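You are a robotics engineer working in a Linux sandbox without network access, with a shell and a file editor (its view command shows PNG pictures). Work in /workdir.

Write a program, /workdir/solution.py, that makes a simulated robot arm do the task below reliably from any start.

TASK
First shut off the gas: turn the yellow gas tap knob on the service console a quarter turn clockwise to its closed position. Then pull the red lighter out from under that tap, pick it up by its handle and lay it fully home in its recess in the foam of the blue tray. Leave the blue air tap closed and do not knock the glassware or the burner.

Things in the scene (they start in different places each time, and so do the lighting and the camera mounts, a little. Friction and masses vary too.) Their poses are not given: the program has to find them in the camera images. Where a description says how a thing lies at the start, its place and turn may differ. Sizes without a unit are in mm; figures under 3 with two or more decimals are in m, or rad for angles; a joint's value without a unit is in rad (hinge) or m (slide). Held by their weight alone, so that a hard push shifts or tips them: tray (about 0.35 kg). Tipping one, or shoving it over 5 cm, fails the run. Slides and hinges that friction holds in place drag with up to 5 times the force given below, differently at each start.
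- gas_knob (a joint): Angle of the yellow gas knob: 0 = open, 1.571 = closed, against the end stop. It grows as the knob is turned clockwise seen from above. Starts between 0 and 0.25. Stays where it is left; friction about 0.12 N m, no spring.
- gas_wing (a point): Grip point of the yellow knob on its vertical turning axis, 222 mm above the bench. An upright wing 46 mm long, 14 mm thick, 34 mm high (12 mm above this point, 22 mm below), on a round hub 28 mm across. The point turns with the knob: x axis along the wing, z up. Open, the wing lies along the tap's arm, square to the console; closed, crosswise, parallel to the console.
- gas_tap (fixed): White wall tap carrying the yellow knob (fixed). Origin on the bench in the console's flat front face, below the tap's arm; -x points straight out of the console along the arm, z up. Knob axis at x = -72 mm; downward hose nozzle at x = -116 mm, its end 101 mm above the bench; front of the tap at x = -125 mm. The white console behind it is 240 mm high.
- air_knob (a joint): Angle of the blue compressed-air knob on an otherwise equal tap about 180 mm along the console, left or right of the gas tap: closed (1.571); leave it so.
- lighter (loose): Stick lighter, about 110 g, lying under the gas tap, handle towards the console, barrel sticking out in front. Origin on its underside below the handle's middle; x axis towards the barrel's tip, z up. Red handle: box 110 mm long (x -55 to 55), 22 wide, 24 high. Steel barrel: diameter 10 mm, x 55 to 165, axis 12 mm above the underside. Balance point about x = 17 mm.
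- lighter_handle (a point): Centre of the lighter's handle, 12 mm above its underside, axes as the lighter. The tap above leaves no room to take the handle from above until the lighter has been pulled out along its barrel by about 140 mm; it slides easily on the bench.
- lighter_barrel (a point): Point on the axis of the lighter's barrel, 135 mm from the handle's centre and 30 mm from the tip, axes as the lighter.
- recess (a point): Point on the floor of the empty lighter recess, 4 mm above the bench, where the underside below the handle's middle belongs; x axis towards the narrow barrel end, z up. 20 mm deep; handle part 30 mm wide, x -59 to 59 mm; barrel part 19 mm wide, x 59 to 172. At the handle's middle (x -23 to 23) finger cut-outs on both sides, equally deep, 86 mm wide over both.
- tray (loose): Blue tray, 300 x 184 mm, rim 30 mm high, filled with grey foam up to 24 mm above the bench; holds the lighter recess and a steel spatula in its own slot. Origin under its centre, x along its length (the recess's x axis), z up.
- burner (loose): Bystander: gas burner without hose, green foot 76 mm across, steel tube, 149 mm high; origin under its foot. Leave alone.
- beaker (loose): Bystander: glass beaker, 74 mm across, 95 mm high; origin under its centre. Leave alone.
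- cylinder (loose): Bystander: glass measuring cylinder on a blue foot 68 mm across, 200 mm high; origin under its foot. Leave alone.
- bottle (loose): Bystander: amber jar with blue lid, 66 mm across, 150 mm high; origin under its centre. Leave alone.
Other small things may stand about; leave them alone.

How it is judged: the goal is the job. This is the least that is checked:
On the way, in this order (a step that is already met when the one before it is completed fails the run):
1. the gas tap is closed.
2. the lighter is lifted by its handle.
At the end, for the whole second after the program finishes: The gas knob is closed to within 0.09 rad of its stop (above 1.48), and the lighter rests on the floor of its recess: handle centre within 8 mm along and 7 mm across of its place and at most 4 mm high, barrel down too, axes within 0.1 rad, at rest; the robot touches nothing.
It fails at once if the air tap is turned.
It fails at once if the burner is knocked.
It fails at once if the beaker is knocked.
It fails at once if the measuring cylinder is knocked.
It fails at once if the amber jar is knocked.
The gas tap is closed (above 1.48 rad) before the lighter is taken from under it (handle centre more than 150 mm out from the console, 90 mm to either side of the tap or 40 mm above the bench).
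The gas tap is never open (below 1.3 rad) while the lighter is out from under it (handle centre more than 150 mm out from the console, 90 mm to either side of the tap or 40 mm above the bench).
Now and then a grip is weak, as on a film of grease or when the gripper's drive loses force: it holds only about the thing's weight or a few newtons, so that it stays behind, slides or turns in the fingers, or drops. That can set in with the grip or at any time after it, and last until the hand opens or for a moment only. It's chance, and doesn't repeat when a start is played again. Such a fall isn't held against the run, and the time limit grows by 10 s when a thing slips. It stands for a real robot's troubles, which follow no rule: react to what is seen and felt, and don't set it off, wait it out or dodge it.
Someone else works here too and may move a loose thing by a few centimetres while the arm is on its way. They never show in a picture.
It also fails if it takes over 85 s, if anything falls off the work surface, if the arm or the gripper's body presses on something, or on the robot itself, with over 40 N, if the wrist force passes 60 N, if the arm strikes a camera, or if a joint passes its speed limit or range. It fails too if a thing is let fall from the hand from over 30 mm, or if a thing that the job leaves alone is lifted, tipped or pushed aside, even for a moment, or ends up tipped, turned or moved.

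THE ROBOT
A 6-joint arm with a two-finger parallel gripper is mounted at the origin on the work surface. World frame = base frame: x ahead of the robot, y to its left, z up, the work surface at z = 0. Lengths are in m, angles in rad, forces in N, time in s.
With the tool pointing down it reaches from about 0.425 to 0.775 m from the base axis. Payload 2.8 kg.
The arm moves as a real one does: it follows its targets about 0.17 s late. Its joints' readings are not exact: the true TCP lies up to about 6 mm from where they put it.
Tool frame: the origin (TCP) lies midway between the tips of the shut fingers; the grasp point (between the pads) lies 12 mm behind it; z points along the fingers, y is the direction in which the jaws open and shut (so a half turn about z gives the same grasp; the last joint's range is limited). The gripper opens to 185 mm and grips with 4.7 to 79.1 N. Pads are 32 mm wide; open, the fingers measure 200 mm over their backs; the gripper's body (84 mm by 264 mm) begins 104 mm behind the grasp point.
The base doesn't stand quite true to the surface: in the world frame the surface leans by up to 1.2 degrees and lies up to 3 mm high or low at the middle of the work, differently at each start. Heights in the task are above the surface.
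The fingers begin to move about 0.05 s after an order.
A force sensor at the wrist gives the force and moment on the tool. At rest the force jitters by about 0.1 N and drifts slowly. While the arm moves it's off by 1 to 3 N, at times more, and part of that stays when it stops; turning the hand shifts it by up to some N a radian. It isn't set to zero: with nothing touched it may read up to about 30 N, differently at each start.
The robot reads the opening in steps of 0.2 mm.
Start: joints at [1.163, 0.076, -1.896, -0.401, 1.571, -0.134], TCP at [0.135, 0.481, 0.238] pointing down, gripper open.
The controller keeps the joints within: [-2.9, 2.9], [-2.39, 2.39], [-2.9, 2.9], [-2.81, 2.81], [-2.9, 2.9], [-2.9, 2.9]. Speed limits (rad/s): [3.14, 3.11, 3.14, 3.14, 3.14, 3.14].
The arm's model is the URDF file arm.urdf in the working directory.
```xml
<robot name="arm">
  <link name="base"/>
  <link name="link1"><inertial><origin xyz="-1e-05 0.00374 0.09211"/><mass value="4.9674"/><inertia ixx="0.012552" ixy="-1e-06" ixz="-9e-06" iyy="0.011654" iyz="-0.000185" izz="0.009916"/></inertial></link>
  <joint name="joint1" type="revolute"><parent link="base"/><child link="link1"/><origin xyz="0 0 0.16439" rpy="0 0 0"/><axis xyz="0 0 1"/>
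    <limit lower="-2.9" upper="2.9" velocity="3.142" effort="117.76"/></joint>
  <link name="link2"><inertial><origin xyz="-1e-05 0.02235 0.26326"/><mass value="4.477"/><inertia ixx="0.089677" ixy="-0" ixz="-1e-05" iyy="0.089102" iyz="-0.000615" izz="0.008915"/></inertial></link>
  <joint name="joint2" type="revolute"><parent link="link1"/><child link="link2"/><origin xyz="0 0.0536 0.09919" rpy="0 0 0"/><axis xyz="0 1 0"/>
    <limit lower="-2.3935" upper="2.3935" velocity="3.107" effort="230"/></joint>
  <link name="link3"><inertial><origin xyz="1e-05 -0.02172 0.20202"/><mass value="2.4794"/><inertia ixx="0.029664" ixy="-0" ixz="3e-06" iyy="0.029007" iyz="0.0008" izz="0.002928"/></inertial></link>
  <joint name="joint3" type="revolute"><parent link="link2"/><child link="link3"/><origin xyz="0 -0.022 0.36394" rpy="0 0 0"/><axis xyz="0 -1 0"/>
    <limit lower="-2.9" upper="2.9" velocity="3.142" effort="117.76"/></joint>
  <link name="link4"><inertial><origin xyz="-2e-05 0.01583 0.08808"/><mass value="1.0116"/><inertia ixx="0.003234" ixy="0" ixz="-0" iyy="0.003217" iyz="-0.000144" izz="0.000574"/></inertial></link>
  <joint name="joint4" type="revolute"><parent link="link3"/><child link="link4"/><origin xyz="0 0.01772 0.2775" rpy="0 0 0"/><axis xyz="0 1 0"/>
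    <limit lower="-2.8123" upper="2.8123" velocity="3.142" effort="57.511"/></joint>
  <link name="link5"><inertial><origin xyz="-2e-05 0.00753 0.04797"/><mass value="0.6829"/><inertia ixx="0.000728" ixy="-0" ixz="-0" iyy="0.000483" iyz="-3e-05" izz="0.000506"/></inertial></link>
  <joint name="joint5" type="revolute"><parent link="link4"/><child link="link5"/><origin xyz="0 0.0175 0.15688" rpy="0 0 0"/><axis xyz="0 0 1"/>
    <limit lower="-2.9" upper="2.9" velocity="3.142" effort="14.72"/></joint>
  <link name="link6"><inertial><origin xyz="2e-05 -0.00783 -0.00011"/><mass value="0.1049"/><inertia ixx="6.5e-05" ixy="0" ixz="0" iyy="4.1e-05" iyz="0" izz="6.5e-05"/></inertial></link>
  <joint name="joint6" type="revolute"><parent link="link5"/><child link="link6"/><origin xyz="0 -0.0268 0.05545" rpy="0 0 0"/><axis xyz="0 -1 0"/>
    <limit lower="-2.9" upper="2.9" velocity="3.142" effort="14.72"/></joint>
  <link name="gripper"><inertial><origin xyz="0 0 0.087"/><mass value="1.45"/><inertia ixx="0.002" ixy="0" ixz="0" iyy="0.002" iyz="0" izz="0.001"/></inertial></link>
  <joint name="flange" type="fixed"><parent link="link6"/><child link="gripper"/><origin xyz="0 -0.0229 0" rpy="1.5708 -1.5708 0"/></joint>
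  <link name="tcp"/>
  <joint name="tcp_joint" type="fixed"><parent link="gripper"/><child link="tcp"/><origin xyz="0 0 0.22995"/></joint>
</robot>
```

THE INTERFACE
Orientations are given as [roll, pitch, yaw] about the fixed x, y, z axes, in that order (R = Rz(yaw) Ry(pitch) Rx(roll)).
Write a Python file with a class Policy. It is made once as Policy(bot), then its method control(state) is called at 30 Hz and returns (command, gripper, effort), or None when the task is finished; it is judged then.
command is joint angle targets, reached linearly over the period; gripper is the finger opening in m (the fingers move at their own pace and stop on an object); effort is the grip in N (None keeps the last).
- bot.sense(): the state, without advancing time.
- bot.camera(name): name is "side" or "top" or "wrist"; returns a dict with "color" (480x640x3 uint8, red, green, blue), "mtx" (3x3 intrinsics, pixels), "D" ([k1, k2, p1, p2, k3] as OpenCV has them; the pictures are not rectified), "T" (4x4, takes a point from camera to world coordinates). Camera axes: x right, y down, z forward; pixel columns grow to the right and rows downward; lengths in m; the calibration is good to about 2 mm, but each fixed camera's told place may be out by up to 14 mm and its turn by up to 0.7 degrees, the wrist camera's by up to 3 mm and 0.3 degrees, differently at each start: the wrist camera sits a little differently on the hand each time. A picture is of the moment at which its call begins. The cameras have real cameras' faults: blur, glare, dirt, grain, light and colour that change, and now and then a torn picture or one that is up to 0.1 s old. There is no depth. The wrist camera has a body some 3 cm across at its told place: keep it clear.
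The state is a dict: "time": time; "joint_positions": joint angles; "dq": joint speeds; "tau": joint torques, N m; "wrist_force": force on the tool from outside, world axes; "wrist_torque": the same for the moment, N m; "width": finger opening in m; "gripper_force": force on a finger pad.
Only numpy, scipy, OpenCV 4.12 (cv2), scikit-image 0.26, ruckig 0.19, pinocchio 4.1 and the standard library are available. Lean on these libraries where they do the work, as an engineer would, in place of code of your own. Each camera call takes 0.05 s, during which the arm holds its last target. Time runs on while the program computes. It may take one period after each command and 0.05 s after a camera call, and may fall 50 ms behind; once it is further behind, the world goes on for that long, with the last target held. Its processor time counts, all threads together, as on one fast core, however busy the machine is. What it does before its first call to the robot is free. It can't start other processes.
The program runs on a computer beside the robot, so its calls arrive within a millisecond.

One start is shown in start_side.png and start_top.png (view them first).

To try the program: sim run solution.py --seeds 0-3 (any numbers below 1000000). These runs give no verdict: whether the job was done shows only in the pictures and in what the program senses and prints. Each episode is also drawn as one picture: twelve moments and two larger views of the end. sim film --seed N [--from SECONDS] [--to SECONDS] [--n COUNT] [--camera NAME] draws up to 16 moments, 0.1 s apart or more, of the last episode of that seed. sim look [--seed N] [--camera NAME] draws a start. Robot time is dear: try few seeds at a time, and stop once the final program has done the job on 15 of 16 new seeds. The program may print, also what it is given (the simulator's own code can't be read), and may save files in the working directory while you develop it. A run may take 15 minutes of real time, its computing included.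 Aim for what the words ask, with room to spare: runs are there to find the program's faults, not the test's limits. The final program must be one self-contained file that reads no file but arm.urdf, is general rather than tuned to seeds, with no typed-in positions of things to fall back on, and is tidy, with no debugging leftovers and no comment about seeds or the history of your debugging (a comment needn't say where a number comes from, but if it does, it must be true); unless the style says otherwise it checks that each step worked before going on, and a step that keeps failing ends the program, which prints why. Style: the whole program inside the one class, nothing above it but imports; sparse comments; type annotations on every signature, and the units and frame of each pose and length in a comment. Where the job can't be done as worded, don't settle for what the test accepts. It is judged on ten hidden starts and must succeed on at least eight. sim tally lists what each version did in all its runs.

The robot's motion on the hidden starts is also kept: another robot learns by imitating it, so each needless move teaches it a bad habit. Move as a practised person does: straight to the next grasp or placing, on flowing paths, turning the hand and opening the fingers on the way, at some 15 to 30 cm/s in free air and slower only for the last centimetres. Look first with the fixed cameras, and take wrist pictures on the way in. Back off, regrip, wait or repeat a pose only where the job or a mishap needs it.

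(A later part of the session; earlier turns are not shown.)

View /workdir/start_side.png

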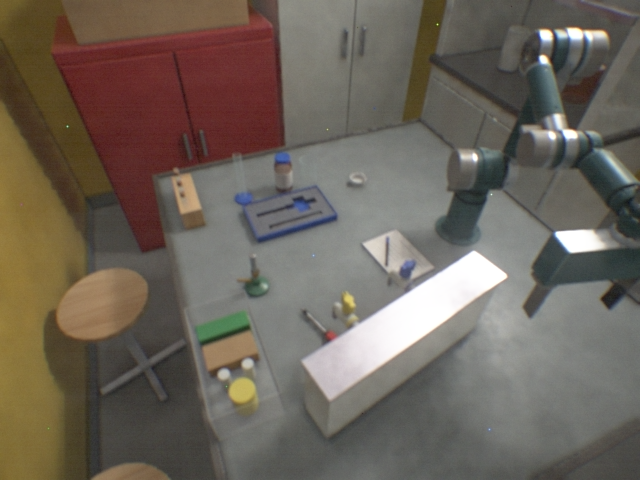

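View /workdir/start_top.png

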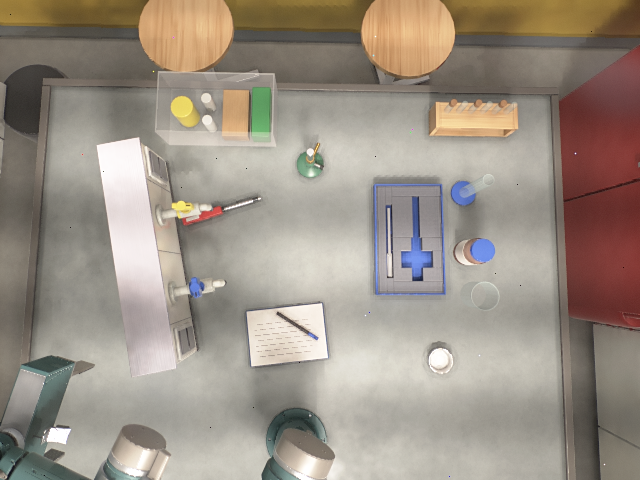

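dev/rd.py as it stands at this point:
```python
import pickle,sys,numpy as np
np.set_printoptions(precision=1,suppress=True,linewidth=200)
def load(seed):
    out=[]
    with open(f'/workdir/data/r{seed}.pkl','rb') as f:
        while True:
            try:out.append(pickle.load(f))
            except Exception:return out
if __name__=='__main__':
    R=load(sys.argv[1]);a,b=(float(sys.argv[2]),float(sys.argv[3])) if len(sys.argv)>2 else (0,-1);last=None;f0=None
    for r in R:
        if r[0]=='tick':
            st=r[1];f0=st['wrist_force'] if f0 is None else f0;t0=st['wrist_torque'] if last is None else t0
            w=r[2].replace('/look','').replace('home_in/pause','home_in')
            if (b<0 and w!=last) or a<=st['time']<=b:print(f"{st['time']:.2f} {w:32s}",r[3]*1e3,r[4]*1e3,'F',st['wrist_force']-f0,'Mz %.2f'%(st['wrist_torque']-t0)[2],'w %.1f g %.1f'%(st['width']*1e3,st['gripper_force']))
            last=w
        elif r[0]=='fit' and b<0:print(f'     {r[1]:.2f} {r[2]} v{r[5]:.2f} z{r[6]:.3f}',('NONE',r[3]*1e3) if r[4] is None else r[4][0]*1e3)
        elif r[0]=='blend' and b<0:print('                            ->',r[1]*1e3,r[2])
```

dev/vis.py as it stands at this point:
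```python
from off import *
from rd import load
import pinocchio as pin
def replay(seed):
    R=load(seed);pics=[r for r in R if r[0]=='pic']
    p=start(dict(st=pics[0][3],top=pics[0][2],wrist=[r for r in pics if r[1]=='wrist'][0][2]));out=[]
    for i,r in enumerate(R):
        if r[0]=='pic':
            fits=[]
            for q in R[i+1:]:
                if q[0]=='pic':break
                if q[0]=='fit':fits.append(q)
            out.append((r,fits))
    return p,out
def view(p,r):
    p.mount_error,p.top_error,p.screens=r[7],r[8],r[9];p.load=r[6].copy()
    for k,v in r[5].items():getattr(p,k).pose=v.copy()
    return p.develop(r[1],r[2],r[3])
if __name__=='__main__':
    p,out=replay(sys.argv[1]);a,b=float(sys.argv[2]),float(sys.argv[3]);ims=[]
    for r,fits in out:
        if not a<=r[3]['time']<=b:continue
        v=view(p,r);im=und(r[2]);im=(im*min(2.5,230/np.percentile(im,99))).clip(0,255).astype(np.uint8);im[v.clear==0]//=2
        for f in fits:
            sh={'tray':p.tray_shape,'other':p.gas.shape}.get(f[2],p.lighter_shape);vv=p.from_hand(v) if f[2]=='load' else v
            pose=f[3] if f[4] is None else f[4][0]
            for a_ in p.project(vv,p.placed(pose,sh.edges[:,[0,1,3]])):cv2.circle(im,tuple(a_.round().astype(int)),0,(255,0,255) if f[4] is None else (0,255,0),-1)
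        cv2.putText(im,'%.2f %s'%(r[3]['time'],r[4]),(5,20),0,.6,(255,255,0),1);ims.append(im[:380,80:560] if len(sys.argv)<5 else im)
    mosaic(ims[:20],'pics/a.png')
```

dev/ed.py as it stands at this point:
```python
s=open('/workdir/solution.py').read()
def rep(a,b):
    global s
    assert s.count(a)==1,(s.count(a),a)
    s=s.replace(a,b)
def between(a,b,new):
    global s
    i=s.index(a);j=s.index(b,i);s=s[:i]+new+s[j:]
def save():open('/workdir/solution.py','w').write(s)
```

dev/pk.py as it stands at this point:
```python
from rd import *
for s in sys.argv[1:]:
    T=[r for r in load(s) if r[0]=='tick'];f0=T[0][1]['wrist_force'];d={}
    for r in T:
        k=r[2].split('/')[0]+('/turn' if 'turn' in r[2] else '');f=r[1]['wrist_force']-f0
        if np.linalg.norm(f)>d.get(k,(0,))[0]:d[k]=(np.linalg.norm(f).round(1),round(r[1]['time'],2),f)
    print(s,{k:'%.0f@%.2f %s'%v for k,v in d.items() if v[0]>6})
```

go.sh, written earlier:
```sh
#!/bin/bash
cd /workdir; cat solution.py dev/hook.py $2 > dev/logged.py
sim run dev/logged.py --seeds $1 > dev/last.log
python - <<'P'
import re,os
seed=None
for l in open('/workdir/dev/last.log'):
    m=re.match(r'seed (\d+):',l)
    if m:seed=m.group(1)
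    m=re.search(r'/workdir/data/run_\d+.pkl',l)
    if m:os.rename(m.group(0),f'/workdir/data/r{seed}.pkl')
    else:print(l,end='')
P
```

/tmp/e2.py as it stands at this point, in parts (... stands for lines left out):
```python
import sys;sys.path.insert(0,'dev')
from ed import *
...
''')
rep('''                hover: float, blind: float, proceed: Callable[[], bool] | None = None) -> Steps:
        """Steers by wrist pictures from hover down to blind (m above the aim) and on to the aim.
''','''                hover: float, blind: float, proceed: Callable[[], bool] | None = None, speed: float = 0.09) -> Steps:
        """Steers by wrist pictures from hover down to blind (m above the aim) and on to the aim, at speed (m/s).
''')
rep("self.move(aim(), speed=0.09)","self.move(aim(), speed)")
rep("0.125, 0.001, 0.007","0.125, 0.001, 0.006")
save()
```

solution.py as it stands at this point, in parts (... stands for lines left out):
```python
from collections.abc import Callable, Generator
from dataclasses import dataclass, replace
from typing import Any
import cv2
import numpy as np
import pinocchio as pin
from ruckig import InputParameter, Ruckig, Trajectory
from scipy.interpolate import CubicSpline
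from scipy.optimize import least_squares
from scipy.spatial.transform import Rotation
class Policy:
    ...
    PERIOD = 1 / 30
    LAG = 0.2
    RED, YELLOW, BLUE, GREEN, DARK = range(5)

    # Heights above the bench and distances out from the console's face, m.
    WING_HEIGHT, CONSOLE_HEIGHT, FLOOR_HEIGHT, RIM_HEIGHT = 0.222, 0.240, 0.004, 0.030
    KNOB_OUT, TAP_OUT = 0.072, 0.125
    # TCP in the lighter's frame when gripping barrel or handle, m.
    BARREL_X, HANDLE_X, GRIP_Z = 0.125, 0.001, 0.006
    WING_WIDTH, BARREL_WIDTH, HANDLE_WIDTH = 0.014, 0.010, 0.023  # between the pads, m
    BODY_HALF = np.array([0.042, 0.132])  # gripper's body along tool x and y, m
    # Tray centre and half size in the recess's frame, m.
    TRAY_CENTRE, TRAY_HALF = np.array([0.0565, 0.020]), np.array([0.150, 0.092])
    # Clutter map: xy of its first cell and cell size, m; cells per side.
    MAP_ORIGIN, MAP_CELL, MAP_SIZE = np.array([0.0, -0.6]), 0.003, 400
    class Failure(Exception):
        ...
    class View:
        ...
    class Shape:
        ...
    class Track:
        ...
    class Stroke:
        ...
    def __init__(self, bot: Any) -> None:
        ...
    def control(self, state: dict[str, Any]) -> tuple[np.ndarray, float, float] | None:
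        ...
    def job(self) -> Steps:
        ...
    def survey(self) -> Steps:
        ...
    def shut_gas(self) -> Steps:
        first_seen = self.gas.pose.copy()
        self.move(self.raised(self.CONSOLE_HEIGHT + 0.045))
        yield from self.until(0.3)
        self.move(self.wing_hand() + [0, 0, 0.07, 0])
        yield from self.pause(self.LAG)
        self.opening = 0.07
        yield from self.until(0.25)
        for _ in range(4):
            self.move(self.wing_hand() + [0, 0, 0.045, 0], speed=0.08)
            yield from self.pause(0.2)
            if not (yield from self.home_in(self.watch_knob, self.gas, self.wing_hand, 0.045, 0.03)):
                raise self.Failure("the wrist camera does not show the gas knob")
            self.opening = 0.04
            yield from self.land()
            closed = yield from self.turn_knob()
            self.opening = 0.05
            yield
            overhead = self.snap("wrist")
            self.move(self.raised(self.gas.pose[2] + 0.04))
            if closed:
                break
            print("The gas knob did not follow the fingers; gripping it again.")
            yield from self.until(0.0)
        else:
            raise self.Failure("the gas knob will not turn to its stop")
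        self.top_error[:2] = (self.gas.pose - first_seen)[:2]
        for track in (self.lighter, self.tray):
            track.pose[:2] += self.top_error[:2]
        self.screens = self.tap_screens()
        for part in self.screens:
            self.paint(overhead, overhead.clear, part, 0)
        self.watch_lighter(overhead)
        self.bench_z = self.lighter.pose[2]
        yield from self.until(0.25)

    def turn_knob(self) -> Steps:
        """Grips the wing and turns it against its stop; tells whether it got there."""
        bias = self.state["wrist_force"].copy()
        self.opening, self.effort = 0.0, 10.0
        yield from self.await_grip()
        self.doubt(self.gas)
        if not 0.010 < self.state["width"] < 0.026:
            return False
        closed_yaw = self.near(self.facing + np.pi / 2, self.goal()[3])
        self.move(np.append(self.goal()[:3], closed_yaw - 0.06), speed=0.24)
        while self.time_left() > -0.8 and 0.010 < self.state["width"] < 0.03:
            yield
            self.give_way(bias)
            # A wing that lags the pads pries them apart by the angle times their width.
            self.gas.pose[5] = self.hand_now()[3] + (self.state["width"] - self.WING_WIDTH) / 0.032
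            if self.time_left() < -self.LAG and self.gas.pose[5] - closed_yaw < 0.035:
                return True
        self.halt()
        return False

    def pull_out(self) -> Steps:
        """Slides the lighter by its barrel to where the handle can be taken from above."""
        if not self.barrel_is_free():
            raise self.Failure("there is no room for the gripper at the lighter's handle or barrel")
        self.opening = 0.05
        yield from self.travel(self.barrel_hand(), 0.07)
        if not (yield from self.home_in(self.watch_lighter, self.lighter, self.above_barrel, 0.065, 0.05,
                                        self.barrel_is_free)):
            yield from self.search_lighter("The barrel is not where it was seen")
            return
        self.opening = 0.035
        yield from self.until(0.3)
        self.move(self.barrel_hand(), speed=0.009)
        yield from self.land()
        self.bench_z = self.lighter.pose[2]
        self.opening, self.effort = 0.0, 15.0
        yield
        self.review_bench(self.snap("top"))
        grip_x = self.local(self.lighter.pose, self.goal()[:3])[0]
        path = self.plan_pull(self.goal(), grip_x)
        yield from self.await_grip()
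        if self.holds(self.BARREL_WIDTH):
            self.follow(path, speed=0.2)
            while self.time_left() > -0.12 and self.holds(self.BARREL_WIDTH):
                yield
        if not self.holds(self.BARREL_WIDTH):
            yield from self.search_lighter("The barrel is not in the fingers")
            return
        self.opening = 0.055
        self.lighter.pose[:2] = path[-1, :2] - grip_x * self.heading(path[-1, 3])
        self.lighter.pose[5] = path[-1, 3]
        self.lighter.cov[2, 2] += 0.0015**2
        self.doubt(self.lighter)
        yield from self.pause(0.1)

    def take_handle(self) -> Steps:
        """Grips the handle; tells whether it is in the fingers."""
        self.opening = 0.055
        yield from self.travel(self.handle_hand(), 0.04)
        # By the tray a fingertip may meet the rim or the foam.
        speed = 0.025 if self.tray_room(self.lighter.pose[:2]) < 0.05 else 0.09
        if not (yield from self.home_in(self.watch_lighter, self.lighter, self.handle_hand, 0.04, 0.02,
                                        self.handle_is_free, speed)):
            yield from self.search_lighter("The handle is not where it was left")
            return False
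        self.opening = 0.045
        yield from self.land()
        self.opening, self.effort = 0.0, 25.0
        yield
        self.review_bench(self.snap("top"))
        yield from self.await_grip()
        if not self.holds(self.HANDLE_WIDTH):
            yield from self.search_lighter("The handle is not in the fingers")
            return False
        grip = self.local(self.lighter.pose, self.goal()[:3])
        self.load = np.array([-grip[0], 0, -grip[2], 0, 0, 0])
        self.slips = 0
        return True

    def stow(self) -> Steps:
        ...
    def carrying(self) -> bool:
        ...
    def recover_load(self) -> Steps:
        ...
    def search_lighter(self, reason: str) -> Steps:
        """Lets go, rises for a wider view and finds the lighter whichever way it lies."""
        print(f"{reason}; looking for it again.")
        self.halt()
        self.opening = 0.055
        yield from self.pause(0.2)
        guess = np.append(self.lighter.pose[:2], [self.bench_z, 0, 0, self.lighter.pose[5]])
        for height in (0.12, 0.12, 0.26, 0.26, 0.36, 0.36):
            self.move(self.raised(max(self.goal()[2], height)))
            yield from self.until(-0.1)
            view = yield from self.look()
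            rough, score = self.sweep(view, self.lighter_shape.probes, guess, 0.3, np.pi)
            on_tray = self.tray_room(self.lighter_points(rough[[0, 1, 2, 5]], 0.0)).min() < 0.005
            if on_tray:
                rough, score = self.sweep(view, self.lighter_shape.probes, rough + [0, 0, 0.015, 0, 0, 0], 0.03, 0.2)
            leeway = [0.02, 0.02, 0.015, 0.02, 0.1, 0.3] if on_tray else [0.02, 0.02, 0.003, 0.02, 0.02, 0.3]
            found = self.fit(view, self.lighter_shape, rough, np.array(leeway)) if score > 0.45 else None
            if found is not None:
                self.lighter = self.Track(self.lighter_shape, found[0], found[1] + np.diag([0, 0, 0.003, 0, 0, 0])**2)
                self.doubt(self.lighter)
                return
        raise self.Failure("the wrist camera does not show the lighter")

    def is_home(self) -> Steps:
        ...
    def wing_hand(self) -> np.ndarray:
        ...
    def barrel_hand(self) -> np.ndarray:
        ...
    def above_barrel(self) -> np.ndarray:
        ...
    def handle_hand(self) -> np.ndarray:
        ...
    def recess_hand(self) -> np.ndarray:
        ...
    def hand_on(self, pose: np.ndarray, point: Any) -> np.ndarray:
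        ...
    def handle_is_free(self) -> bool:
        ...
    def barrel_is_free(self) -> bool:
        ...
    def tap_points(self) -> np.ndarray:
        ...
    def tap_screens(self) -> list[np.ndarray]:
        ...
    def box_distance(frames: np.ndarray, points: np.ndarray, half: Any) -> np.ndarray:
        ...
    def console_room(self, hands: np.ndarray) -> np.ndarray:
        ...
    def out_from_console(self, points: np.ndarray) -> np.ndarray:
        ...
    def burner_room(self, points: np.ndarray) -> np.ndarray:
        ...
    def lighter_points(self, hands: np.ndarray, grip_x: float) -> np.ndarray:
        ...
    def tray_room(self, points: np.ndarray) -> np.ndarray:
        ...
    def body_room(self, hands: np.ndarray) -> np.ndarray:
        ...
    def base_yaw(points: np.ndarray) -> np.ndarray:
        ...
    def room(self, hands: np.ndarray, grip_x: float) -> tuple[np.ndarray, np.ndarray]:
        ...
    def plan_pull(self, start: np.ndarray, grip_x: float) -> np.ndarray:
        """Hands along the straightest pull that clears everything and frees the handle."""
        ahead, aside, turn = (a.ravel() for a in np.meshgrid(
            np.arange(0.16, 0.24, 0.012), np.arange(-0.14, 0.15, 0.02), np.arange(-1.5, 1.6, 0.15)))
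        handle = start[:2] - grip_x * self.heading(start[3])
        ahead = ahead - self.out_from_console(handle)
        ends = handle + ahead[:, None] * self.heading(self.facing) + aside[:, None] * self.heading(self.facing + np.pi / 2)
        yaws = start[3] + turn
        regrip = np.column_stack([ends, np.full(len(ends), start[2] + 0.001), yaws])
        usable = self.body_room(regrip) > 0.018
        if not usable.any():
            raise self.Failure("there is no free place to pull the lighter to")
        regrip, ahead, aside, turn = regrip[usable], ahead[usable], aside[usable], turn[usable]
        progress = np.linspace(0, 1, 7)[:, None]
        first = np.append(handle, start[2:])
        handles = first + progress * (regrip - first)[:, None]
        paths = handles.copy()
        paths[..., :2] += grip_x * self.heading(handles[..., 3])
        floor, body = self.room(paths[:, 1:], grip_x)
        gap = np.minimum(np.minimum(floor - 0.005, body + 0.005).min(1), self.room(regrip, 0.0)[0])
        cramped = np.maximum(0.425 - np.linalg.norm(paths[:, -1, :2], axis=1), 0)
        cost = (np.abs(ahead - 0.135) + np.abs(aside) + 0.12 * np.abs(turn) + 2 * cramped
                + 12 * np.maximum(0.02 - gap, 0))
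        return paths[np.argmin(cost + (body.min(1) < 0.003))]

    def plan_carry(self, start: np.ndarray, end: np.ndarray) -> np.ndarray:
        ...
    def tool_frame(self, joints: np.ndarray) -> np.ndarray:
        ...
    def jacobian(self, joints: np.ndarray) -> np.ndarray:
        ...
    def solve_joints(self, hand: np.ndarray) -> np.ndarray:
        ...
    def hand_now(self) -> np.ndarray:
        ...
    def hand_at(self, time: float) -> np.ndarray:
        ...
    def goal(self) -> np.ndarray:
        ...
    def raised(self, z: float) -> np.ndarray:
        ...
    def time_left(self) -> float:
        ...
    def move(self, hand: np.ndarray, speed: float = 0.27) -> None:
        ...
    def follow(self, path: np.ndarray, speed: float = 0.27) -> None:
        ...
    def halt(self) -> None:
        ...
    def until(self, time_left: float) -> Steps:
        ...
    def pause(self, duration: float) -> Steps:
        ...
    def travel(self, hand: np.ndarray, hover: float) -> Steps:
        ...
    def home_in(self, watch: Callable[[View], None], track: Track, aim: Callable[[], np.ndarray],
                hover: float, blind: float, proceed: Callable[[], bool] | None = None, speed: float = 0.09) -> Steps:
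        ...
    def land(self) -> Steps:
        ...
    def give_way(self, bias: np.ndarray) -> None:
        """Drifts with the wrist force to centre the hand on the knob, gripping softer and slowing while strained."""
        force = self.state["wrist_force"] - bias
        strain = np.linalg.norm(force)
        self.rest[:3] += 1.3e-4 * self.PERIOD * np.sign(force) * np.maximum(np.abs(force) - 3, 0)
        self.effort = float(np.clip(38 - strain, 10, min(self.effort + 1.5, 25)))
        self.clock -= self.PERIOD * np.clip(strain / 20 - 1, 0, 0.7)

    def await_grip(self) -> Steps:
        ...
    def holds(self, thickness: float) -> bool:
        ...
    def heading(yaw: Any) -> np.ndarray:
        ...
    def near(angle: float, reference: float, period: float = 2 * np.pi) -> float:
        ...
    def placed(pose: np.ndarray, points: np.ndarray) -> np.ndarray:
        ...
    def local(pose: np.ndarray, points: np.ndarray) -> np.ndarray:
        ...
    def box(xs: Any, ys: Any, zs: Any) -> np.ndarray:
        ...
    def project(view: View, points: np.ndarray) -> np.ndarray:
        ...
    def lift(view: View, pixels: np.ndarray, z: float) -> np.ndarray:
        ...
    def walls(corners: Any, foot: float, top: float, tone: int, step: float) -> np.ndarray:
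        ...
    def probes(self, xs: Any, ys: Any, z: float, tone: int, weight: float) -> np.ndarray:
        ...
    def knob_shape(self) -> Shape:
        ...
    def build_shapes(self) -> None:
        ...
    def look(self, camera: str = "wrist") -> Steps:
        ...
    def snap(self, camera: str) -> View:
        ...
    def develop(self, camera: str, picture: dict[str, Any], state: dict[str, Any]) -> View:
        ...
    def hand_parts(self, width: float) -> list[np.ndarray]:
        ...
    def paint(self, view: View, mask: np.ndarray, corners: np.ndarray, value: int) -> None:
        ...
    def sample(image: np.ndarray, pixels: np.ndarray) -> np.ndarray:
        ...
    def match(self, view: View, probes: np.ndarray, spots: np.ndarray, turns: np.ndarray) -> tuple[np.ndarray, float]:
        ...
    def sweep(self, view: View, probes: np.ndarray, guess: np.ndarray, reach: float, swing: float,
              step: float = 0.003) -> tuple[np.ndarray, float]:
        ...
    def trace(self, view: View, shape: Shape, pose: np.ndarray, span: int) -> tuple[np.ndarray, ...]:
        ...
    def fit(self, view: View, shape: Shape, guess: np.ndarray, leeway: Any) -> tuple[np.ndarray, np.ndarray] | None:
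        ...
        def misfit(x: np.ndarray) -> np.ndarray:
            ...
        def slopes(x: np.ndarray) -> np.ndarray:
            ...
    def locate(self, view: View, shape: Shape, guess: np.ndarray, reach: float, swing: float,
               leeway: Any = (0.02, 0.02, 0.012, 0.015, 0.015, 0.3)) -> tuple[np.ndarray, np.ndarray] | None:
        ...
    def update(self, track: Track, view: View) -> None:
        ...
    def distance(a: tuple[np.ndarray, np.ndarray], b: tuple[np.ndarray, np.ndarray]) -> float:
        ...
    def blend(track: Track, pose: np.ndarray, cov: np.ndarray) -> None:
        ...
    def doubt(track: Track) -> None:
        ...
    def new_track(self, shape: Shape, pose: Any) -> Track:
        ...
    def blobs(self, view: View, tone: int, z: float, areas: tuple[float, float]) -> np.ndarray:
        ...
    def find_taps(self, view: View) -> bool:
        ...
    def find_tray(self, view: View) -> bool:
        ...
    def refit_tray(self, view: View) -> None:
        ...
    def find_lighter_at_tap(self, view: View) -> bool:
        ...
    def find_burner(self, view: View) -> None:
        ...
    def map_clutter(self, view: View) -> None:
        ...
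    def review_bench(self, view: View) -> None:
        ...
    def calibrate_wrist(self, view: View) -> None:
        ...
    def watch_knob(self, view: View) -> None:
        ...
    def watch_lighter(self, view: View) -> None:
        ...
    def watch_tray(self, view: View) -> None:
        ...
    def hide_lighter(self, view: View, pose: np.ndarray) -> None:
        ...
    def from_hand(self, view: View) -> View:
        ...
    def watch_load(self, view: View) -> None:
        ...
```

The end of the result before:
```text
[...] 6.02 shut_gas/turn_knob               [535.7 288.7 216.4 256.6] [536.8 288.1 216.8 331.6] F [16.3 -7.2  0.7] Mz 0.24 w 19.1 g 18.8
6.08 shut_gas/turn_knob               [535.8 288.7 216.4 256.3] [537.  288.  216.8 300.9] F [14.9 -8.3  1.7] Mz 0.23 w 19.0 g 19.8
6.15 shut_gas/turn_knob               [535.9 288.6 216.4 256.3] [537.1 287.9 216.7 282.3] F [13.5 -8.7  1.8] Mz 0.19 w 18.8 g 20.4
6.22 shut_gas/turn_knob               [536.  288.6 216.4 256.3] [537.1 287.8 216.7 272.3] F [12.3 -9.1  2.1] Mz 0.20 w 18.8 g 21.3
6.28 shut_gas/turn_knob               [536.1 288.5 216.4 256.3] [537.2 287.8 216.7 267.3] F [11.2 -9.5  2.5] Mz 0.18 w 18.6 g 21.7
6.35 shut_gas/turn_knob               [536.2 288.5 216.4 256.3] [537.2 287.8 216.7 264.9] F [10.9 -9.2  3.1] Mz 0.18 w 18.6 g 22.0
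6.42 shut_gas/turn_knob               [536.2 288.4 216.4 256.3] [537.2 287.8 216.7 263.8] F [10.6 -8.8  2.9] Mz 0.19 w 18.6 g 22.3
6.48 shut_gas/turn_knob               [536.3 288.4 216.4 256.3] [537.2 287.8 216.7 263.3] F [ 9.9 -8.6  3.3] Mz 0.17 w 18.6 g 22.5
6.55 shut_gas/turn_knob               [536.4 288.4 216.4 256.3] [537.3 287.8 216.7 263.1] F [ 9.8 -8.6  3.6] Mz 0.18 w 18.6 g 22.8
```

```bash
cd /workdir && python dev/rd.py 30 21.2 22.2 | cut -c1-170; cat > dev/ke.py <<'E'
from vis import *
for s in sys.argv[1:]:
    p,out=replay(s);T=[r for r in load(s) if r[0]=='tick'];i=max(i for i,r in enumerate(T) if 'turn_knob' in r[2]);j=min(i for i,r in enumerate(T) if 'turn_knob' in r[2])
    a=T[i];cl=p.near(p.facing+np.pi/2,a[4][3]);fr=T[i+9][1]['wrist_torque'][2]
    print(s,'hand-closed %.3f w %.1f Mz %.2f run %.2f g %.0f'%(a[4][3]-cl,a[1]['width']*1e3,a[1]['wrist_torque'][2]-fr,T[i-14][1]['wrist_torque'][2]-fr,a[1]['gripper_force']),'shift',((a[4]-T[j][4])[:3]*1e3).round(1))
E
python dev/ke.py 16 18 19 20 21 22 23 24 25 26 27 28 29 30 31 32 33
```

```text
21.22 pull_out                         [  619.8    31.1    -1.4 -1259.4] [  608.4    66.2    -1.9 -1260.3] F [-1.  -0.   1.3] Mz -0.74 w 9.6 g 15.0
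21.25 pull_out                         [  621.3    26.6    -1.3 -1259.4] [  610.5    59.8    -1.8 -1260.7] F [-0.6  0.4  1.9] Mz -0.75 w 9.6 g 15.0
21.28 pull_out                         [  622.5    22.9    -1.3 -1259.4] [  612.5    53.5    -1.8 -1261. ] F [-0.9 -0.1  2. ] Mz -0.74 w 9.6 g 15.2
21.32 pull_out                         [  623.5    20.     -1.3 -1259.4] [  614.4    47.5    -1.7 -1261.1] F [1.1 0.  3.4] Mz -0.74 w 9.6 g 15.3
21.35 pull_out                         [  624.2    17.7    -1.2 -1259.4] [  616.3    41.8    -1.6 -1261.3] F [1.2 0.2 2.9] Mz -0.76 w 9.6 g 15.1
21.38 pull_out                         [  624.7    16.3    -1.2 -1259.4] [  618.1    36.4    -1.5 -1261.5] F [ 0.9 -0.   3.2] Mz -0.76 w 9.6 g 15.0
21.42 pull_out                         [  624.9    15.4    -1.2 -1259.4] [  619.7    31.5    -1.4 -1261.7] F [ 1.6 -1.   1.9] Mz -0.74 w 9.6 g 15.0
21.45 pull_out                         [  625.1    15.     -1.2 -1259.4] [  621.     27.4    -1.4 -1261.9] F [ 1.5 -1.1  1.4] Mz -0.74 w 9.6 g 15.0
21.48 pull_out                         [  625.1    14.9    -1.2 -1259.4] [  622.2    23.9    -1.3 -1262. ] F [ 1.4 -0.3  0.8] Mz -0.73 w 9.6 g 15.0
21.52 pull_out                         [  625.1    14.9    -1.2 -1259.4] [  623.1    21.2    -1.3 -1261.9] F [0.6 0.3 1.4] Mz -0.74 w 9.6 g 15.0
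21.55 pull_out                         [  625.1    14.9    -1.2 -1259.4] [  623.8    19.1    -1.2 -1261.8] F [0.3 0.1 1.6] Mz -0.75 w 9.6 g 15.0
21.58 pull_out                         [  625.1    14.9    -1.2 -1259.4] [  624.2    17.6    -1.2 -1261.5] F [0.  0.1 2. ] Mz -0.73 w 9.6 g 15.0
21.62 pull_out                         [  625.1    14.9    -1.2 -1259.4] [  624.5    16.7    -1.2 -1261.2] F [ 0.5 -0.4  2.1] Mz -0.73 w 9.6 g 15.0
21.65 pull_out                         [  625.1    14.9    -1.2 -1259.4] [  624.7    16.1    -1.2 -1260.7] F [0.5 0.2 2. ] Mz -0.75 w 9.6 g 15.1
21.68 pull_out/pause                   [  625.1    14.9    -1.2 -1259.4] [  624.8    15.8    -1.2 -1260.2] F [0.7 0.6 2.4] Mz -0.75 w 9.6 g 15.1
21.72 pull_out/pause                   [  625.1    14.9    -1.2 -1259.4] [  624.9    15.7    -1.2 -1259.8] F [0.7 0.5 2.1] Mz -0.76 w 9.6 g 15.1
21.75 pull_out/pause                   [  625.1    14.9    -1.2 -1259.4] [  624.9    15.6    -1.3 -1259.4] F [0.3 0.1 1. ] Mz -0.76 w 10.3 g 0.3
21.78 take_handle/travel/until         [  625.1    14.9    -1.2 -1259.4] [  624.7    15.2    -1.4 -1259.3] F [-8.9 -0.8  9.8] Mz -0.81 w 13.6 g 5.1
21.82 take_handle/travel/until         [  625.1    14.9    -0.9 -1259.4] [  624.6    14.7    -1.4 -1259.3] F [-13.9  -2.3  15.6] Mz -0.82 w 18.4 g 8.3
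21.85 take_handle/travel/until         [  625.1    14.9    -0.1 -1259.4] [  624.6    14.3    -1.4 -1259.3] F [-16.1  -3.3  18.5] Mz -0.83 w 24.0 g 9.5
21.88 take_handle/travel/until         [  625.1    14.9     1.5 -1259.4] [  624.6    14.     -1.3 -1259.4] F [-17.1  -3.8  19.8] Mz -0.82 w 29.8 g 10.4
21.92 take_handle/travel/until         [  625.1    14.9     4.  -1259.4] [  624.6    13.7    -1.3 -1259.6] F [-18.3  -4.5  22.3] Mz -0.80 w 35.8 g 11.4
21.95 take_handle/travel/until         [  625.1    14.9     7.3 -1259.4] [  624.4    13.3    -1.4 -1259.6] F [-30.4  -5.2  36.4] Mz -0.69 w 41.9 g 18.4
21.98 take_handle/travel/until         [  625.1    14.9    11.4 -1259.4] [  624.2    13.2    -1.3 -1259.4] F [-30.   -4.9  35.7] Mz -0.69 w 42.6 g 18.2
22.02 take_handle/travel/until         [  625.1    14.9    15.8 -1259.4] [  623.6    13.     -1.2 -1259.6] F [-22.2  -5.9  24.1] Mz -0.83 w 44.7 g 12.6
22.05 take_handle/travel/until         [  625.1    14.9    20.3 -1259.4] [  623.2    13.3    -0.8 -1259.5] F [ 0.3 -0.2 -0.9] Mz -0.74 w 49.9 g 0.0
22.08 take_handle/travel/until         [  625.1    14.9    24.7 -1259.4] [  622.6    13.5     0.  -1259.6] F [ 1.  -0.9 -0.9] Mz -0.75 w 52.5 g 0.0
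22.12 take_handle/travel/until         [  625.     15.2    28.7 -1259.4] [  622.1    13.6     1.6 -1259.5] F [ 0.1 -0.6 -1.3] Mz -0.75 w 53.8 g 0.0
22.15 take_handle/travel/until         [  624.8    15.9    32.2 -1259.4] [  621.9    13.7     4.3 -1259.6] F [ 1.1 -1.2 -1.8] Mz -0.74 w 54.5 g 0.0
22.18 take_handle/travel/until         [  624.3    17.4    34.7 -1259.4] [  622.1    13.9     8.  -1259.6] F [ 0.6 -1.2 -1.4] Mz -0.73 w 54.6 g 0.0
16 hand-closed -0.055 w 15.3 Mz 1.04 run 0.54 g 26 shift [ 0.5 -0.8 -0.2]
18 hand-closed -0.051 w 14.8 Mz 0.97 run 0.39 g 26 shift [ 0.4 -0.6 -0.1]
19 hand-closed -0.052 w 15.0 Mz 0.99 run 0.28 g 26 shift [ 0.7 -0.7 -0.4]
20 hand-closed -0.048 w 14.4 Mz 0.86 run 0.44 g 25 shift [ 1.6 -1.4 -0.1]
21 hand-closed -0.049 w 14.8 Mz 1.01 run 0.32 g 26 shift [ 1.5 -1.3 -0. ]
22 hand-closed -0.052 w 14.8 Mz 1.02 run 0.52 g 26 shift [  3.3 -16.2  -0.9]
23 hand-closed -0.048 w 15.3 Mz 1.12 run 0.24 g 27 shift [ 1.3 -0.5 -0.1]
24 hand-closed -0.053 w 15.0 Mz 1.08 run 0.17 g 26 shift [ 0.9  0.4 -0.1]
25 hand-closed -0.048 w 15.1 Mz 1.01 run 0.51 g 26 shift [ 1.2 -0.7  0. ]
26 hand-closed -0.049 w 14.8 Mz 1.09 run 0.27 g 26 shift [ 2.8 -2.2 -0.1]
27 hand-closed -0.050 w 15.0 Mz 1.13 run 0.24 g 26 shift [ 0.2  0.6 -0. ]
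28 hand-closed -0.050 w 14.6 Mz 1.00 run 0.60 g 26 shift [ 3.7 -0.4 -0.2]
29 hand-closed -0.048 w 15.0 Mz 0.81 run 0.59 g 21 shift [ 2.6 -3.4 -3.7]
30 hand-closed -0.051 w 14.4 Mz 1.08 run 0.58 g 26 shift [ 4.  -2.3 -1. ]
31 hand-closed -0.053 w 15.0 Mz 1.04 run 0.55 g 26 shift [ 1.2 -1.2 -0.6]
32 hand-closed -0.050 w 15.0 Mz 1.13 run 0.14 g 26 shift [ 1.7 -0.9 -0.2]
33 hand-closed -0.053 w 15.3 Mz 1.18 run 0.34 g 27 shift [ 1.  -1.8 -0.3]
```

```bash
cd /workdir && cat > /tmp/e3.py <<'E'
import sys;sys.path.insert(0,'dev')
from ed import *
rep("0.125, 0.001, 0.006","0.125, 0.001, 0.007")
between('''        self.move(np.append(self.goal()[:3], closed_yaw - 0.06), speed=0.24)''','''    def pull_out''','''        yaw = closed_yaw - 0.06
        for tolerance in (0.035, 0.045, 0.06):
            self.move(np.append(self.goal()[:3], yaw), speed=0.24)
            while self.time_left() > -self.LAG and 0.010 < self.state["width"] < 0.028:
                yield
                self.give_way(bias)
                # A wing that lags the pads pries them apart by the angle times their length in contact.
                self.gas.pose[5] = self.hand_now()[3] + (self.state["width"] - self.WING_WIDTH) / 0.028
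            if not 0.010 < self.state["width"] < 0.028:
                break
            if self.gas.pose[5] - closed_yaw < tolerance:
                return True
            yaw -= self.gas.pose[5] - closed_yaw + 0.02
        self.halt()
        return False

''')
rep("1.3e-4 * self.PERIOD","1.6e-4 * self.PERIOD")
rep('''            while self.time_left() > -0.12 and self.holds(self.BARREL_WIDTH):
                yield
''','''            bias = self.state["wrist_force"][2]
            while self.time_left() > -0.12 and self.holds(self.BARREL_WIDTH):
                yield
                if self.state["wrist_force"][2] - bias > 6:
                    self.rest[2] += 0.0004  # the fingertips graze the bench
''')
rep('''        self.opening = 0.055
        self.lighter.pose[:2] = path''','''        self.opening = 0.022
        self.lighter.pose[:2] = path''')
rep('''        self.lighter.cov[2, 2] += 0.0015**2
''','')
rep('''        self.opening = 0.055
        yield from self.travel(self.handle_hand(), 0.04)
''','''        self.lighter.cov[2, 2] += 0.002**2
        yield from self.travel(self.handle_hand(), 0.04)
        self.opening = 0.055
''')
rep("[0.02, 0.02, 0.003, 0.02, 0.02, 0.3]","[0.02, 0.02, 0.0015, 0.02, 0.02, 0.3]")
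rep("found[0], found[1] + np.diag([0, 0, 0.003, 0, 0, 0])**2)","*found)")
rep('''        self.opening = 0.055
        yield from self.pause(0.2)
        guess''','''        self.opening = min(self.state["width"] + 0.02, 0.055)
        yield from self.pause(0.2)
        guess''')
rep('''            yield from self.until(-0.1)
            view = yield from self.look()
''','''            yield from self.until(0.3)
            self.opening = 0.055
            yield from self.until(-0.1)
            view = yield from self.look()
''')
rep("start[2] + 0.001), yaws","start[2] + 0.0015), yaws")
save()
E
python /tmp/e3.py; cat > dev/fault2.py <<'E'

def _meddle(s,r):
    q,o,e=r;t=s.state['time'];w=s.stack();F=s.__dict__.setdefault('F',{})
    if w.startswith('stow') and 'd' not in F and s.state['width']<.025 and s.strokes:
        d=np.linalg.norm(s.hand_now()[:2]-s.recess_hand()[:2])
        if d<(.25,.12,.02)[int(abs(s.to_air[0])*1e6)%3]:F['d']=t;print('handle loosened',t,d)
    if 'd' in F and t<F['d']+.2 and 'x' not in F:
        o=.0222;e=4.7
    return q,o,e
Policy.meddle=_meddle
E
dev/go.sh 30,34,35,36 dev/fault2.py; python dev/pk.py 30 34 35 36
```

```text
seed 30: ran (24.91 s, 0.14 s of it while the program computed)
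  peaks (forces smoothed over 0.04 s; joint_speed as a share of its limit): {'wrist_N': 25.56, 'joint_speed': 0.43}
  printed:
    handle loosened 16.2833 0.10595228643993429
    The lighter fell; looking for it again.
    Done: the gas is off and the lighter is home.
seed 34: ran (25.68 s, 0.05 s of it while the program computed)
  peaks (forces smoothed over 0.04 s; joint_speed as a share of its limit): {'wrist_N': 37.66, 'joint_speed': 0.45}
  printed:
    handle loosened 16.3667 0.019753015565703802
    The recess is not where it was seen; looking for it again.
    The lighter fell; looking for it again.
    Done: the gas is off and the lighter is home.
seed 35: stopped at 20.55 s: the force at the wrist passed 60 N (20.55 s, 0.18 s of it while the program computed)
  peaks (forces smoothed over 0.04 s; joint_speed as a share of its limit): {'wrist_N': 61.63, 'joint_speed': 0.68}; upsets: ['tray was moved 22 mm at 10.9 s']
  printed:
    The lighter fell; looking for it again.
    handle loosened 19.8667 0.018605440784860695
    The lighter fell; looking for it again.
seed 36: ran (24.32 s, 0.07 s of it while the program computed)
  peaks (forces smoothed over 0.04 s; joint_speed as a share of its limit): {'wrist_N': 22.85, 'joint_speed': 0.58}
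  printed:
    handle loosened 15.9167 0.018950711366175124
    The lighter fell; looking for it again.
    Done: the gas is off and the lighter is home.
4 run
30 {'shut_gas': '12@6.75 [ 7.6 -8.5  3. ]', 'shut_gas/turn': '27@5.52 [26.4  1.9 -6.1]'}
34 {'shut_gas': '9@6.22 [ 2.4 -7.6  4.5]', 'shut_gas/turn': '13@5.95 [ -3.4 -10.4   7.3]', 'stow': '42@16.90 [-5.8  4.2 41.6]'}
35 {'shut_gas/turn': '6@4.29 [-5.8  1.3  1.2]', 'stow': '66@20.53 [-15.7  -0.4  64.4]'}
36 {'shut_gas': '8@5.38 [ 3.8 -5.1  4.4]', 'shut_gas/turn': '14@5.12 [-3.3 -9.8  8.8]', 'stow': '26@16.45 [-7.3  1.6 24.6]'}
```

```bash
cd /workdir && python dev/rd.py 35 19.8 21 | cut -c1-170; python dev/rd.py 35 | cut -c1-170 | tail -22;  python dev/rd.py 34 16.3 17.3 | cut -c1-170;  python dev/rd.py 36 15.9 16.8 | cut -c1-170
```

```text
19.87 stow/home_in                     [ 577.6 -238.4   51.9  127.5] [ 578.4 -219.7   59.4   51.4] F [-1.   0.5 -0.3] Mz -0.13 w 21.9 g 24.9
19.90 stow/home_in                     [ 577.6 -238.4   49.6  127.9] [ 578.2 -224.    58.8   70.4] F [-1.6 -0.3 -0.2] Mz -0.13 w 21.9 g 4.7
19.93 stow/home_in                     [ 577.5 -238.3   44.9  128.8] [ 578.  -227.4   58.    85.6] F [ 0.1 -1.1  0.3] Mz -0.12 w 21.9 g 4.7
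19.97 stow/home_in                     [ 577.5 -238.3   39.7  129.3] [ 577.5 -229.7   56.7   97.5] F [-0.4 -1.8  0.5] Mz -0.13 w 21.9 g 4.7
20.05 stow/home_in                     [ 577.5 -238.4   36.7  129.3] [ 576.5 -232.7   51.6  116.2] F [-0.9  0.9 -0.7] Mz -0.11 w 22.1 g 0.0
20.08 stow/home_in                     [ 577.6 -238.6   33.6  129.2] [ 576.6 -233.5   49.6  120.7] F [-1.   0.6 -0.4] Mz -0.12 w 22.1 g 0.0
20.12 stow/home_in                     [ 577.7 -238.9   28.3  129. ] [ 577.  -234.3   47.6  123.9] F [-1.3  0.2  0.2] Mz -0.12 w 22.1 g 0.0
20.15 stow/home_in                     [ 577.8 -239.2   23.1  128.7] [ 577.6 -235.1   45.4  126.2] F [-0.9  0.1  2. ] Mz -0.12 w 21.4 g 0.0
20.23 stow/home_in                     [ 577.8 -239.3   20.2  128.2] [ 578.7 -236.8   38.6  129. ] F [-0.1  0.1  1. ] Mz -0.12 w 10.6 g 0.0
20.27 stow/home_in                     [ 577.8 -239.3   17.6  127.4] [ 578.9 -237.3   35.6  129.4] F [-0.   0.3  0.4] Mz -0.13 w 5.4 g 0.0
20.30 stow/recover_load/search_lighter/pause [ 577.9 -239.4   15.2  126.5] [ 579.2 -237.8   32.9  129.5] F [-0.6  0.2  0.6] Mz -0.11 w 2.8 g 0.0
20.33 stow/recover_load/search_lighter/pause [ 577.9 -239.4   13.1  125.6] [ 579.6 -238.4   30.2  129.4] F [-0.7  0.2  1. ] Mz -0.12 w 1.4 g 0.0
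20.37 stow/recover_load/search_lighter/pause [ 577.9 -239.5   11.4  125. ] [ 579.8 -238.9   27.4  129. ] F [-0.4  1.5  0.5] Mz -0.14 w 1.7 g 0.0
20.40 stow/recover_load/search_lighter/pause [ 577.9 -239.5   10.1  124.5] [ 579.6 -239.1   24.4  128.6] F [ 0.3  1.3 -0.4] Mz -0.13 w 5.0 g 0.0
20.43 stow/recover_load/search_lighter/pause [ 577.9 -239.5    9.1  124.1] [ 580.7 -240.7   23.4  128. ] F [-11.1  -2.7  47. ] Mz -0.09 w 9.7 g 24.2
20.47 stow/recover_load/search_lighter/pause [ 577.9 -239.5    8.6  123.9] [ 582.2 -242.8   23.4  127. ] F [-8.5 -6.1 44.1] Mz -0.09 w 15.3 g 22.1
20.50 stow/recover_load/search_lighter/until [ 577.9 -239.5    8.6  123.9] [ 583.2 -243.9   23.3  126.3] F [-13.1  -0.6  57.1] Mz 0.01 w 19.0 g 28.6
20.53 stow/recover_load/search_lighter/until [ 577.9 -239.5    8.8  123.9] [ 584.2 -244.8   23.2  125.9] F [-15.7  -0.4  64.4] Mz 0.05 w 20.9 g 32.4
     19.15 load v0.28 z0.061 [-1.1  0.1 -7.2  0.1 13.9 14.2]
19.15 stow/home_in                     [ 580.8 -115.8   63.  -511.2] [ 581.2  -43.6   61.5 -844.1] F [-0.6  0.7  0.3] Mz -0.17 w 21.9 g 24.9
     19.23 load v0.27 z0.063 [-1.3 -0.2 -7.3  0.2 20.8 16.4]
     19.23 tray v0.27 z0.063 [ 577.4 -238.1    1.9   -2.3   -9.8  130.7]
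                            -> [ 577.5 -237.8    2.5   -0.9   -4.4  130.5] 1
     19.42 load v0.25 z0.063 [-1.4 -0.5 -7.2  0.2 12.4  9.1]
     19.42 tray v0.25 z0.063 [ 576.5 -239.8   -1.9  -17.6  -18.6  133.6]
                            -> [ 577.  -238.8    0.3   -5.5   -8.7  131.4] 2
     19.60 load v0.26 z0.063 [-1.2 -0.2 -7.3  0.1 11.8 12.5]
     19.60 tray v0.26 z0.063 [ 576.3 -239.3   -0.6    1.7   -7.9  125.9]
                            -> [ 576.5 -238.9   -0.2   -4.1   -8.6  127.2] 3
     19.78 load v0.21 z0.061 [-1.3 -0.1 -7.2 -0.1  9.7 11. ]
     19.78 tray v0.21 z0.061 [ 577.4 -246.9   -1.1   -0.3   -1.1  173.4]
                            -> [ 576.2 -238.6   -0.2   -3.5   -7.3  129.4] 4
     19.97 load v0.08 z0.057 [-1.1 -0.3 -7.2  0.3  7.4  6.2]
     19.97 tray v0.08 z0.057 [ 577.  -239.9   -0.4    7.6   -9.2  124. ]
                            -> [ 576.7 -239.6   -0.4   -2.    -7.6  128.9] 5
     20.15 load v0.07 z0.045 [ -4.5  -1.1  -6.4  -0.2 190.4  -2.5]
     20.15 tray v0.07 z0.045 [ 576.9 -240.2   -0.8   14.7   -3.6  119.6]
                            -> [ 576.8 -239.9   -0.5    0.    -7.   124.5] 6
20.30 stow/recover_load/search_lighter/pause [ 577.9 -239.4   15.2  126.5] [ 579.2 -237.8   32.9  129.5] F [-0.6  0.2  0.6] Mz -0.11 w 2.8 g 0.0
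20.50 stow/recover_load/search_lighter/until [ 577.9 -239.5    8.6  123.9] [ 583.2 -243.9   23.3  126.3] F [-13.1  -0.6  57.1] Mz 0.01 w 19.0 g 28.6
16.30 stow/home_in                     [ 569.  -245.2   51.4 -288.7] [ 565.3 -216.2   60.  -359.1] F [ 0.4 -1.4 -2.2] Mz 0.33 w 21.9 g 24.9
16.33 stow/home_in                     [ 569.3 -246.1   46.6 -286.3] [ 566.2 -222.2   59.3 -342.9] F [-0.8  0.2 -3. ] Mz 0.34 w 21.9 g 24.9
16.37 stow/home_in                     [ 569.5 -246.3   41.4 -286.1] [ 566.9 -227.4   58.3 -328.6] F [-1.1 -0.6 -2. ] Mz 0.31 w 21.9 g 24.9
16.45 stow/home_in                     [ 569.5 -246.3   38.3 -286. ] [ 567.6 -236.    53.5 -304. ] F [ 1.  -0.5 -1.3] Mz 0.34 w 21.9 g 4.7
16.48 stow/home_in                     [ 569.7 -246.5   35.3 -286. ] [ 567.2 -237.8   50.7 -297.9] F [ 0.7  0.9 -2.1] Mz 0.33 w 21.9 g 4.7
16.52 stow/home_in                     [ 569.9 -246.7   30.  -285.9] [ 567.2 -239.2   48.2 -293.4] F [-0.   1.3 -1.2] Mz 0.32 w 21.9 g 4.7
16.55 stow/home_in                     [ 570.1 -246.9   24.7 -285.8] [ 567.6 -240.5   45.7 -290.2] F [ 0.4  0.4 -0.6] Mz 0.34 w 21.9 g 4.7
16.63 stow/home_in                     [ 570.1 -247.    21.9 -285.5] [ 568.7 -242.7   38.7 -285.9] F [ 1.1 -0.2  1.8] Mz 0.33 w 22.1 g 0.0
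16.67 stow/home_in                     [ 570.2 -247.2   19.2 -285. ] [ 568.9 -243.3   35.7 -285.1] F [0.2 0.3 1. ] Mz 0.32 w 22.1 g 0.0
16.70 stow/land                        [ 570.3 -247.3   16.8 -284.4] [ 569.2 -243.9   32.9 -284.6] F [-0.   0.6 -0.1] Mz 0.33 w 21.4 g 0.0
16.73 stow/land                        [ 570.4 -247.5   14.8 -283.8] [ 569.5 -244.5   30.2 -284.3] F [1.3 0.9 1.1] Mz 0.32 w 18.1 g 0.0
16.77 stow/land                        [ 570.5 -247.6   13.1 -283.4] [ 569.8 -245.    27.4 -284.1] F [0.4 0.8 0.1] Mz 0.33 w 13.2 g 0.0
16.80 stow/land                        [ 570.5 -247.7   11.9 -283.2] [ 570.  -245.4   24.6 -283.8] F [ 0.8  1.6 -0.4] Mz 0.33 w 7.7 g 0.0
16.83 stow/land/pause                  [ 571.3 -246.3   26.3 -283.3] [ 571.3 -246.3   23.3 -283.3] F [-1.3  5.  36.3] Mz 0.38 w 4.9 g 16.1
16.87 stow/land/pause                  [ 571.3 -246.3   26.3 -283.3] [ 573.5 -247.8   23.3 -282.8] F [-4.6  3.1 35.5] Mz 0.41 w 4.5 g 17.7
16.90 stow/land/pause                  [ 571.3 -246.3   26.3 -283.3] [ 574.9 -248.8   23.3 -282.5] F [-5.8  4.2 41.6] Mz 0.45 w 4.5 g 21.0
16.93 stow/land/pause                  [ 571.3 -246.3   26.3 -283.3] [ 575.4 -248.9   23.4 -282.4] F [ 0.3  5.6 22. ] Mz 0.33 w 3.7 g 11.0
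16.97 stow/land/pause                  [ 571.3 -246.3   26.3 -283.3] [ 575.1 -248.7   23.5 -282.4] F [ 4.   1.2 14.7] Mz 0.31 w 1.9 g 7.3
17.00 stow/land/pause                  [ 571.3 -246.3   26.3 -283.3] [ 574.4 -248.4   23.5 -282.5] F [ 2.8 -0.2  9.3] Mz 0.31 w 0.9 g 4.4
17.03 stow/until                       [ 571.3 -246.3   26.3 -283.3] [ 573.6 -248.    23.6 -282.5] F [ 1.1 -0.4  4.5] Mz 0.33 w 0.5 g 2.2
17.07 stow/until                       [ 571.3 -246.3   26.5 -283.3] [ 572.9 -247.6   23.6 -282.5] F [0.7 0.2 1.6] Mz 0.32 w 0.5 g 0.8
17.10 stow/until                       [ 571.3 -246.3   26.9 -283.3] [ 572.4 -247.3   23.6 -282.5] F [0.4 0.2 0.4] Mz 0.33 w 0.5 g 0.2
17.13 stow/until                       [ 571.3 -246.3   27.8 -283.3] [ 572.  -247.1   23.6 -282.5] F [ 0.3  0.  -0.1] Mz 0.33 w 0.5 g 0.1
17.17 stow/until                       [ 571.3 -246.3   29.2 -283.3] [ 571.7 -246.9   23.7 -282.5] F [ 0.1 -0.2  0. ] Mz 0.32 w 0.5 g 0.0
17.20 stow/until                       [ 571.3 -246.3   31.2 -283.3] [ 571.4 -246.7   23.9 -282.5] F [ 0.2  0.2 -0.9] Mz 0.32 w 0.5 g 0.0
17.23 stow/until                       [ 571.3 -246.3   33.7 -283.3] [ 571.2 -246.6   24.3 -282.5] F [-0.   0.1 -0.5] Mz 0.33 w 0.5 g 0.0
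17.27 stow/until                       [ 571.3 -246.3   36.9 -283.3] [ 571.  -246.5   24.9 -282.5] F [ 0.6  0.4 -0.2] Mz 0.33 w 0.5 g 0.0
17.30 stow/until                       [ 571.3 -246.3   40.6 -283.3] [ 570.7 -246.3   25.7 -282.5] F [ 0.4  0.3 -0.5] Mz 0.32 w 0.5 g 0.0
15.92 stow/home_in                     [ 474.  -250.1   52.1  294.6] [ 471.6 -231.4   63.5  236. ] F [-0.3 -0.6 -0.7] Mz 0.09 w 21.9 g 24.9
15.95 stow/home_in                     [ 474.1 -250.2   47.   294.7] [ 472.2 -235.6   62.7  251.9] F [ 0.5  0.1 -0.7] Mz 0.07 w 22.1 g 4.7
16.03 stow/home_in                     [ 474.  -250.3   44.   294.7] [ 472.  -241.5   57.8  277.8] F [-0.2 -0.6 -1. ] Mz 0.08 w 22.1 g 4.7
16.07 stow/home_in                     [ 473.8 -250.4   41.   294.6] [ 471.8 -242.7   55.4  283.9] F [ 0.4  0.3 -2.2] Mz 0.09 w 22.1 g 4.7
16.10 stow/home_in                     [ 473.5 -250.7   35.8  294.5] [ 472.  -243.8   53.2  288.3] F [-0.3 -0.4 -1. ] Mz 0.05 w 22.1 g 0.7
16.13 stow/home_in                     [ 473.3 -250.8   30.6  294.5] [ 472.5 -244.9   51.   291.4] F [ 0.6 -0.5  0.4] Mz 0.08 w 22.1 g 0.0
16.22 stow/home_in                     [ 473.3 -250.8   27.8  294.5] [ 473.8 -247.5   44.7  295.3] F [-0.8 -0.7  0.1] Mz 0.08 w 22.3 g 0.0
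16.25 stow/home_in                     [ 473.4 -250.7   25.2  294.4] [ 474.1 -248.3   42.   295.8] F [-1.  -0.  -1.2] Mz 0.06 w 21.4 g 0.0
16.28 stow/recover_load/search_lighter/pause [ 473.6 -250.6   22.8  294.4] [ 474.6 -249.1   39.6  296. ] F [-0.6  0.5 -0.9] Mz 0.07 w 18.1 g 0.0
16.32 stow/recover_load/search_lighter/pause [ 473.7 -250.6   20.7  294.4] [ 475.2 -250.    37.3  296.1] F [-1.1  0.1  0.6] Mz 0.07 w 13.2 g 0.0
16.35 stow/recover_load/search_lighter/pause [ 473.8 -250.5   19.   294.4] [ 475.6 -250.7   34.8  295.9] F [-1.2 -0.9  0.8] Mz 0.07 w 11.3 g 0.0
16.38 stow/recover_load/search_lighter/pause [ 473.9 -250.5   17.7  294.4] [ 475.6 -251.    32.   295.8] F [-0.8 -1.   1.1] Mz 0.08 w 14.6 g 0.0
16.42 stow/recover_load/search_lighter/pause [ 474.  -250.4   16.7  294.4] [ 475.3 -251.    29.   295.6] F [-0.9 -1.1  0.6] Mz 0.07 w 19.5 g 0.0
16.45 stow/recover_load/search_lighter/pause [ 474.  -250.4   16.2  294.4] [ 475.4 -251.2   26.7  295.4] F [-7.3  1.6 24.6] Mz 0.07 w 25.1 g 17.0
16.48 stow/recover_load/search_lighter/until [ 474.  -250.4   16.2  294.4] [ 476.5 -252.7   26.1  295. ] F [ 0.5 -5.5 12. ] Mz 0.06 w 30.8 g 0.2
16.52 stow/recover_load/search_lighter/until [ 474.  -250.4   16.5  294.4] [ 475.9 -252.3   23.6  294.9] F [ 0.4 -1.2  0.1] Mz 0.06 w 34.5 g 0.0
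16.55 stow/recover_load/search_lighter/until [ 474.  -250.4   17.2  294.4] [ 475.  -251.6   21.1  294.9] F [-0.2  0.4 -2.4] Mz 0.07 w 36.4 g 0.0
16.58 stow/recover_load/search_lighter/until [ 474.  -250.4   18.8  294.4] [ 474.3 -251.2   19.   294.9] F [-0.1  1.  -1.3] Mz 0.08 w 37.2 g 0.0
16.62 stow/recover_load/search_lighter/until [ 474.  -250.4   21.3  294.4] [ 473.8 -250.9   17.6  294.9] F [-0.5  0.5 -0.8] Mz 0.07 w 37.6 g 0.0
16.65 stow/recover_load/search_lighter/until [ 474.  -250.4   24.9  294.4] [ 473.6 -250.7   16.9  294.9] F [-0.6  0.6 -0.8] Mz 0.09 w 37.9 g 0.0
16.68 stow/recover_load/search_lighter/until [ 474.  -250.4   29.5  294.4] [ 473.5 -250.6   16.8  294.9] F [-0.7  0.5 -0. ] Mz 0.07 w 37.9 g 0.0
16.72 stow/recover_load/search_lighter/until [ 474.  -250.4   35.2  294.4] [ 473.5 -250.6   16.9  294.9] F [-0.9  0.3 -2.2] Mz 0.09 w 38.1 g 0.0
16.75 stow/recover_load/search_lighter/until [ 474.  -250.4   41.9  294.4] [ 473.5 -250.6   17.7  294.9] F [ 0.3 -0.  -0.2] Mz 0.09 w 38.1 g 0.0
16.78 stow/recover_load/search_lighter/until [ 474.  -250.4   49.4  294.4] [ 472.8 -250.1   18.9  294.9] F [-0.3  0.6 -1.5] Mz 0.08 w 38.1 g 0.0
```

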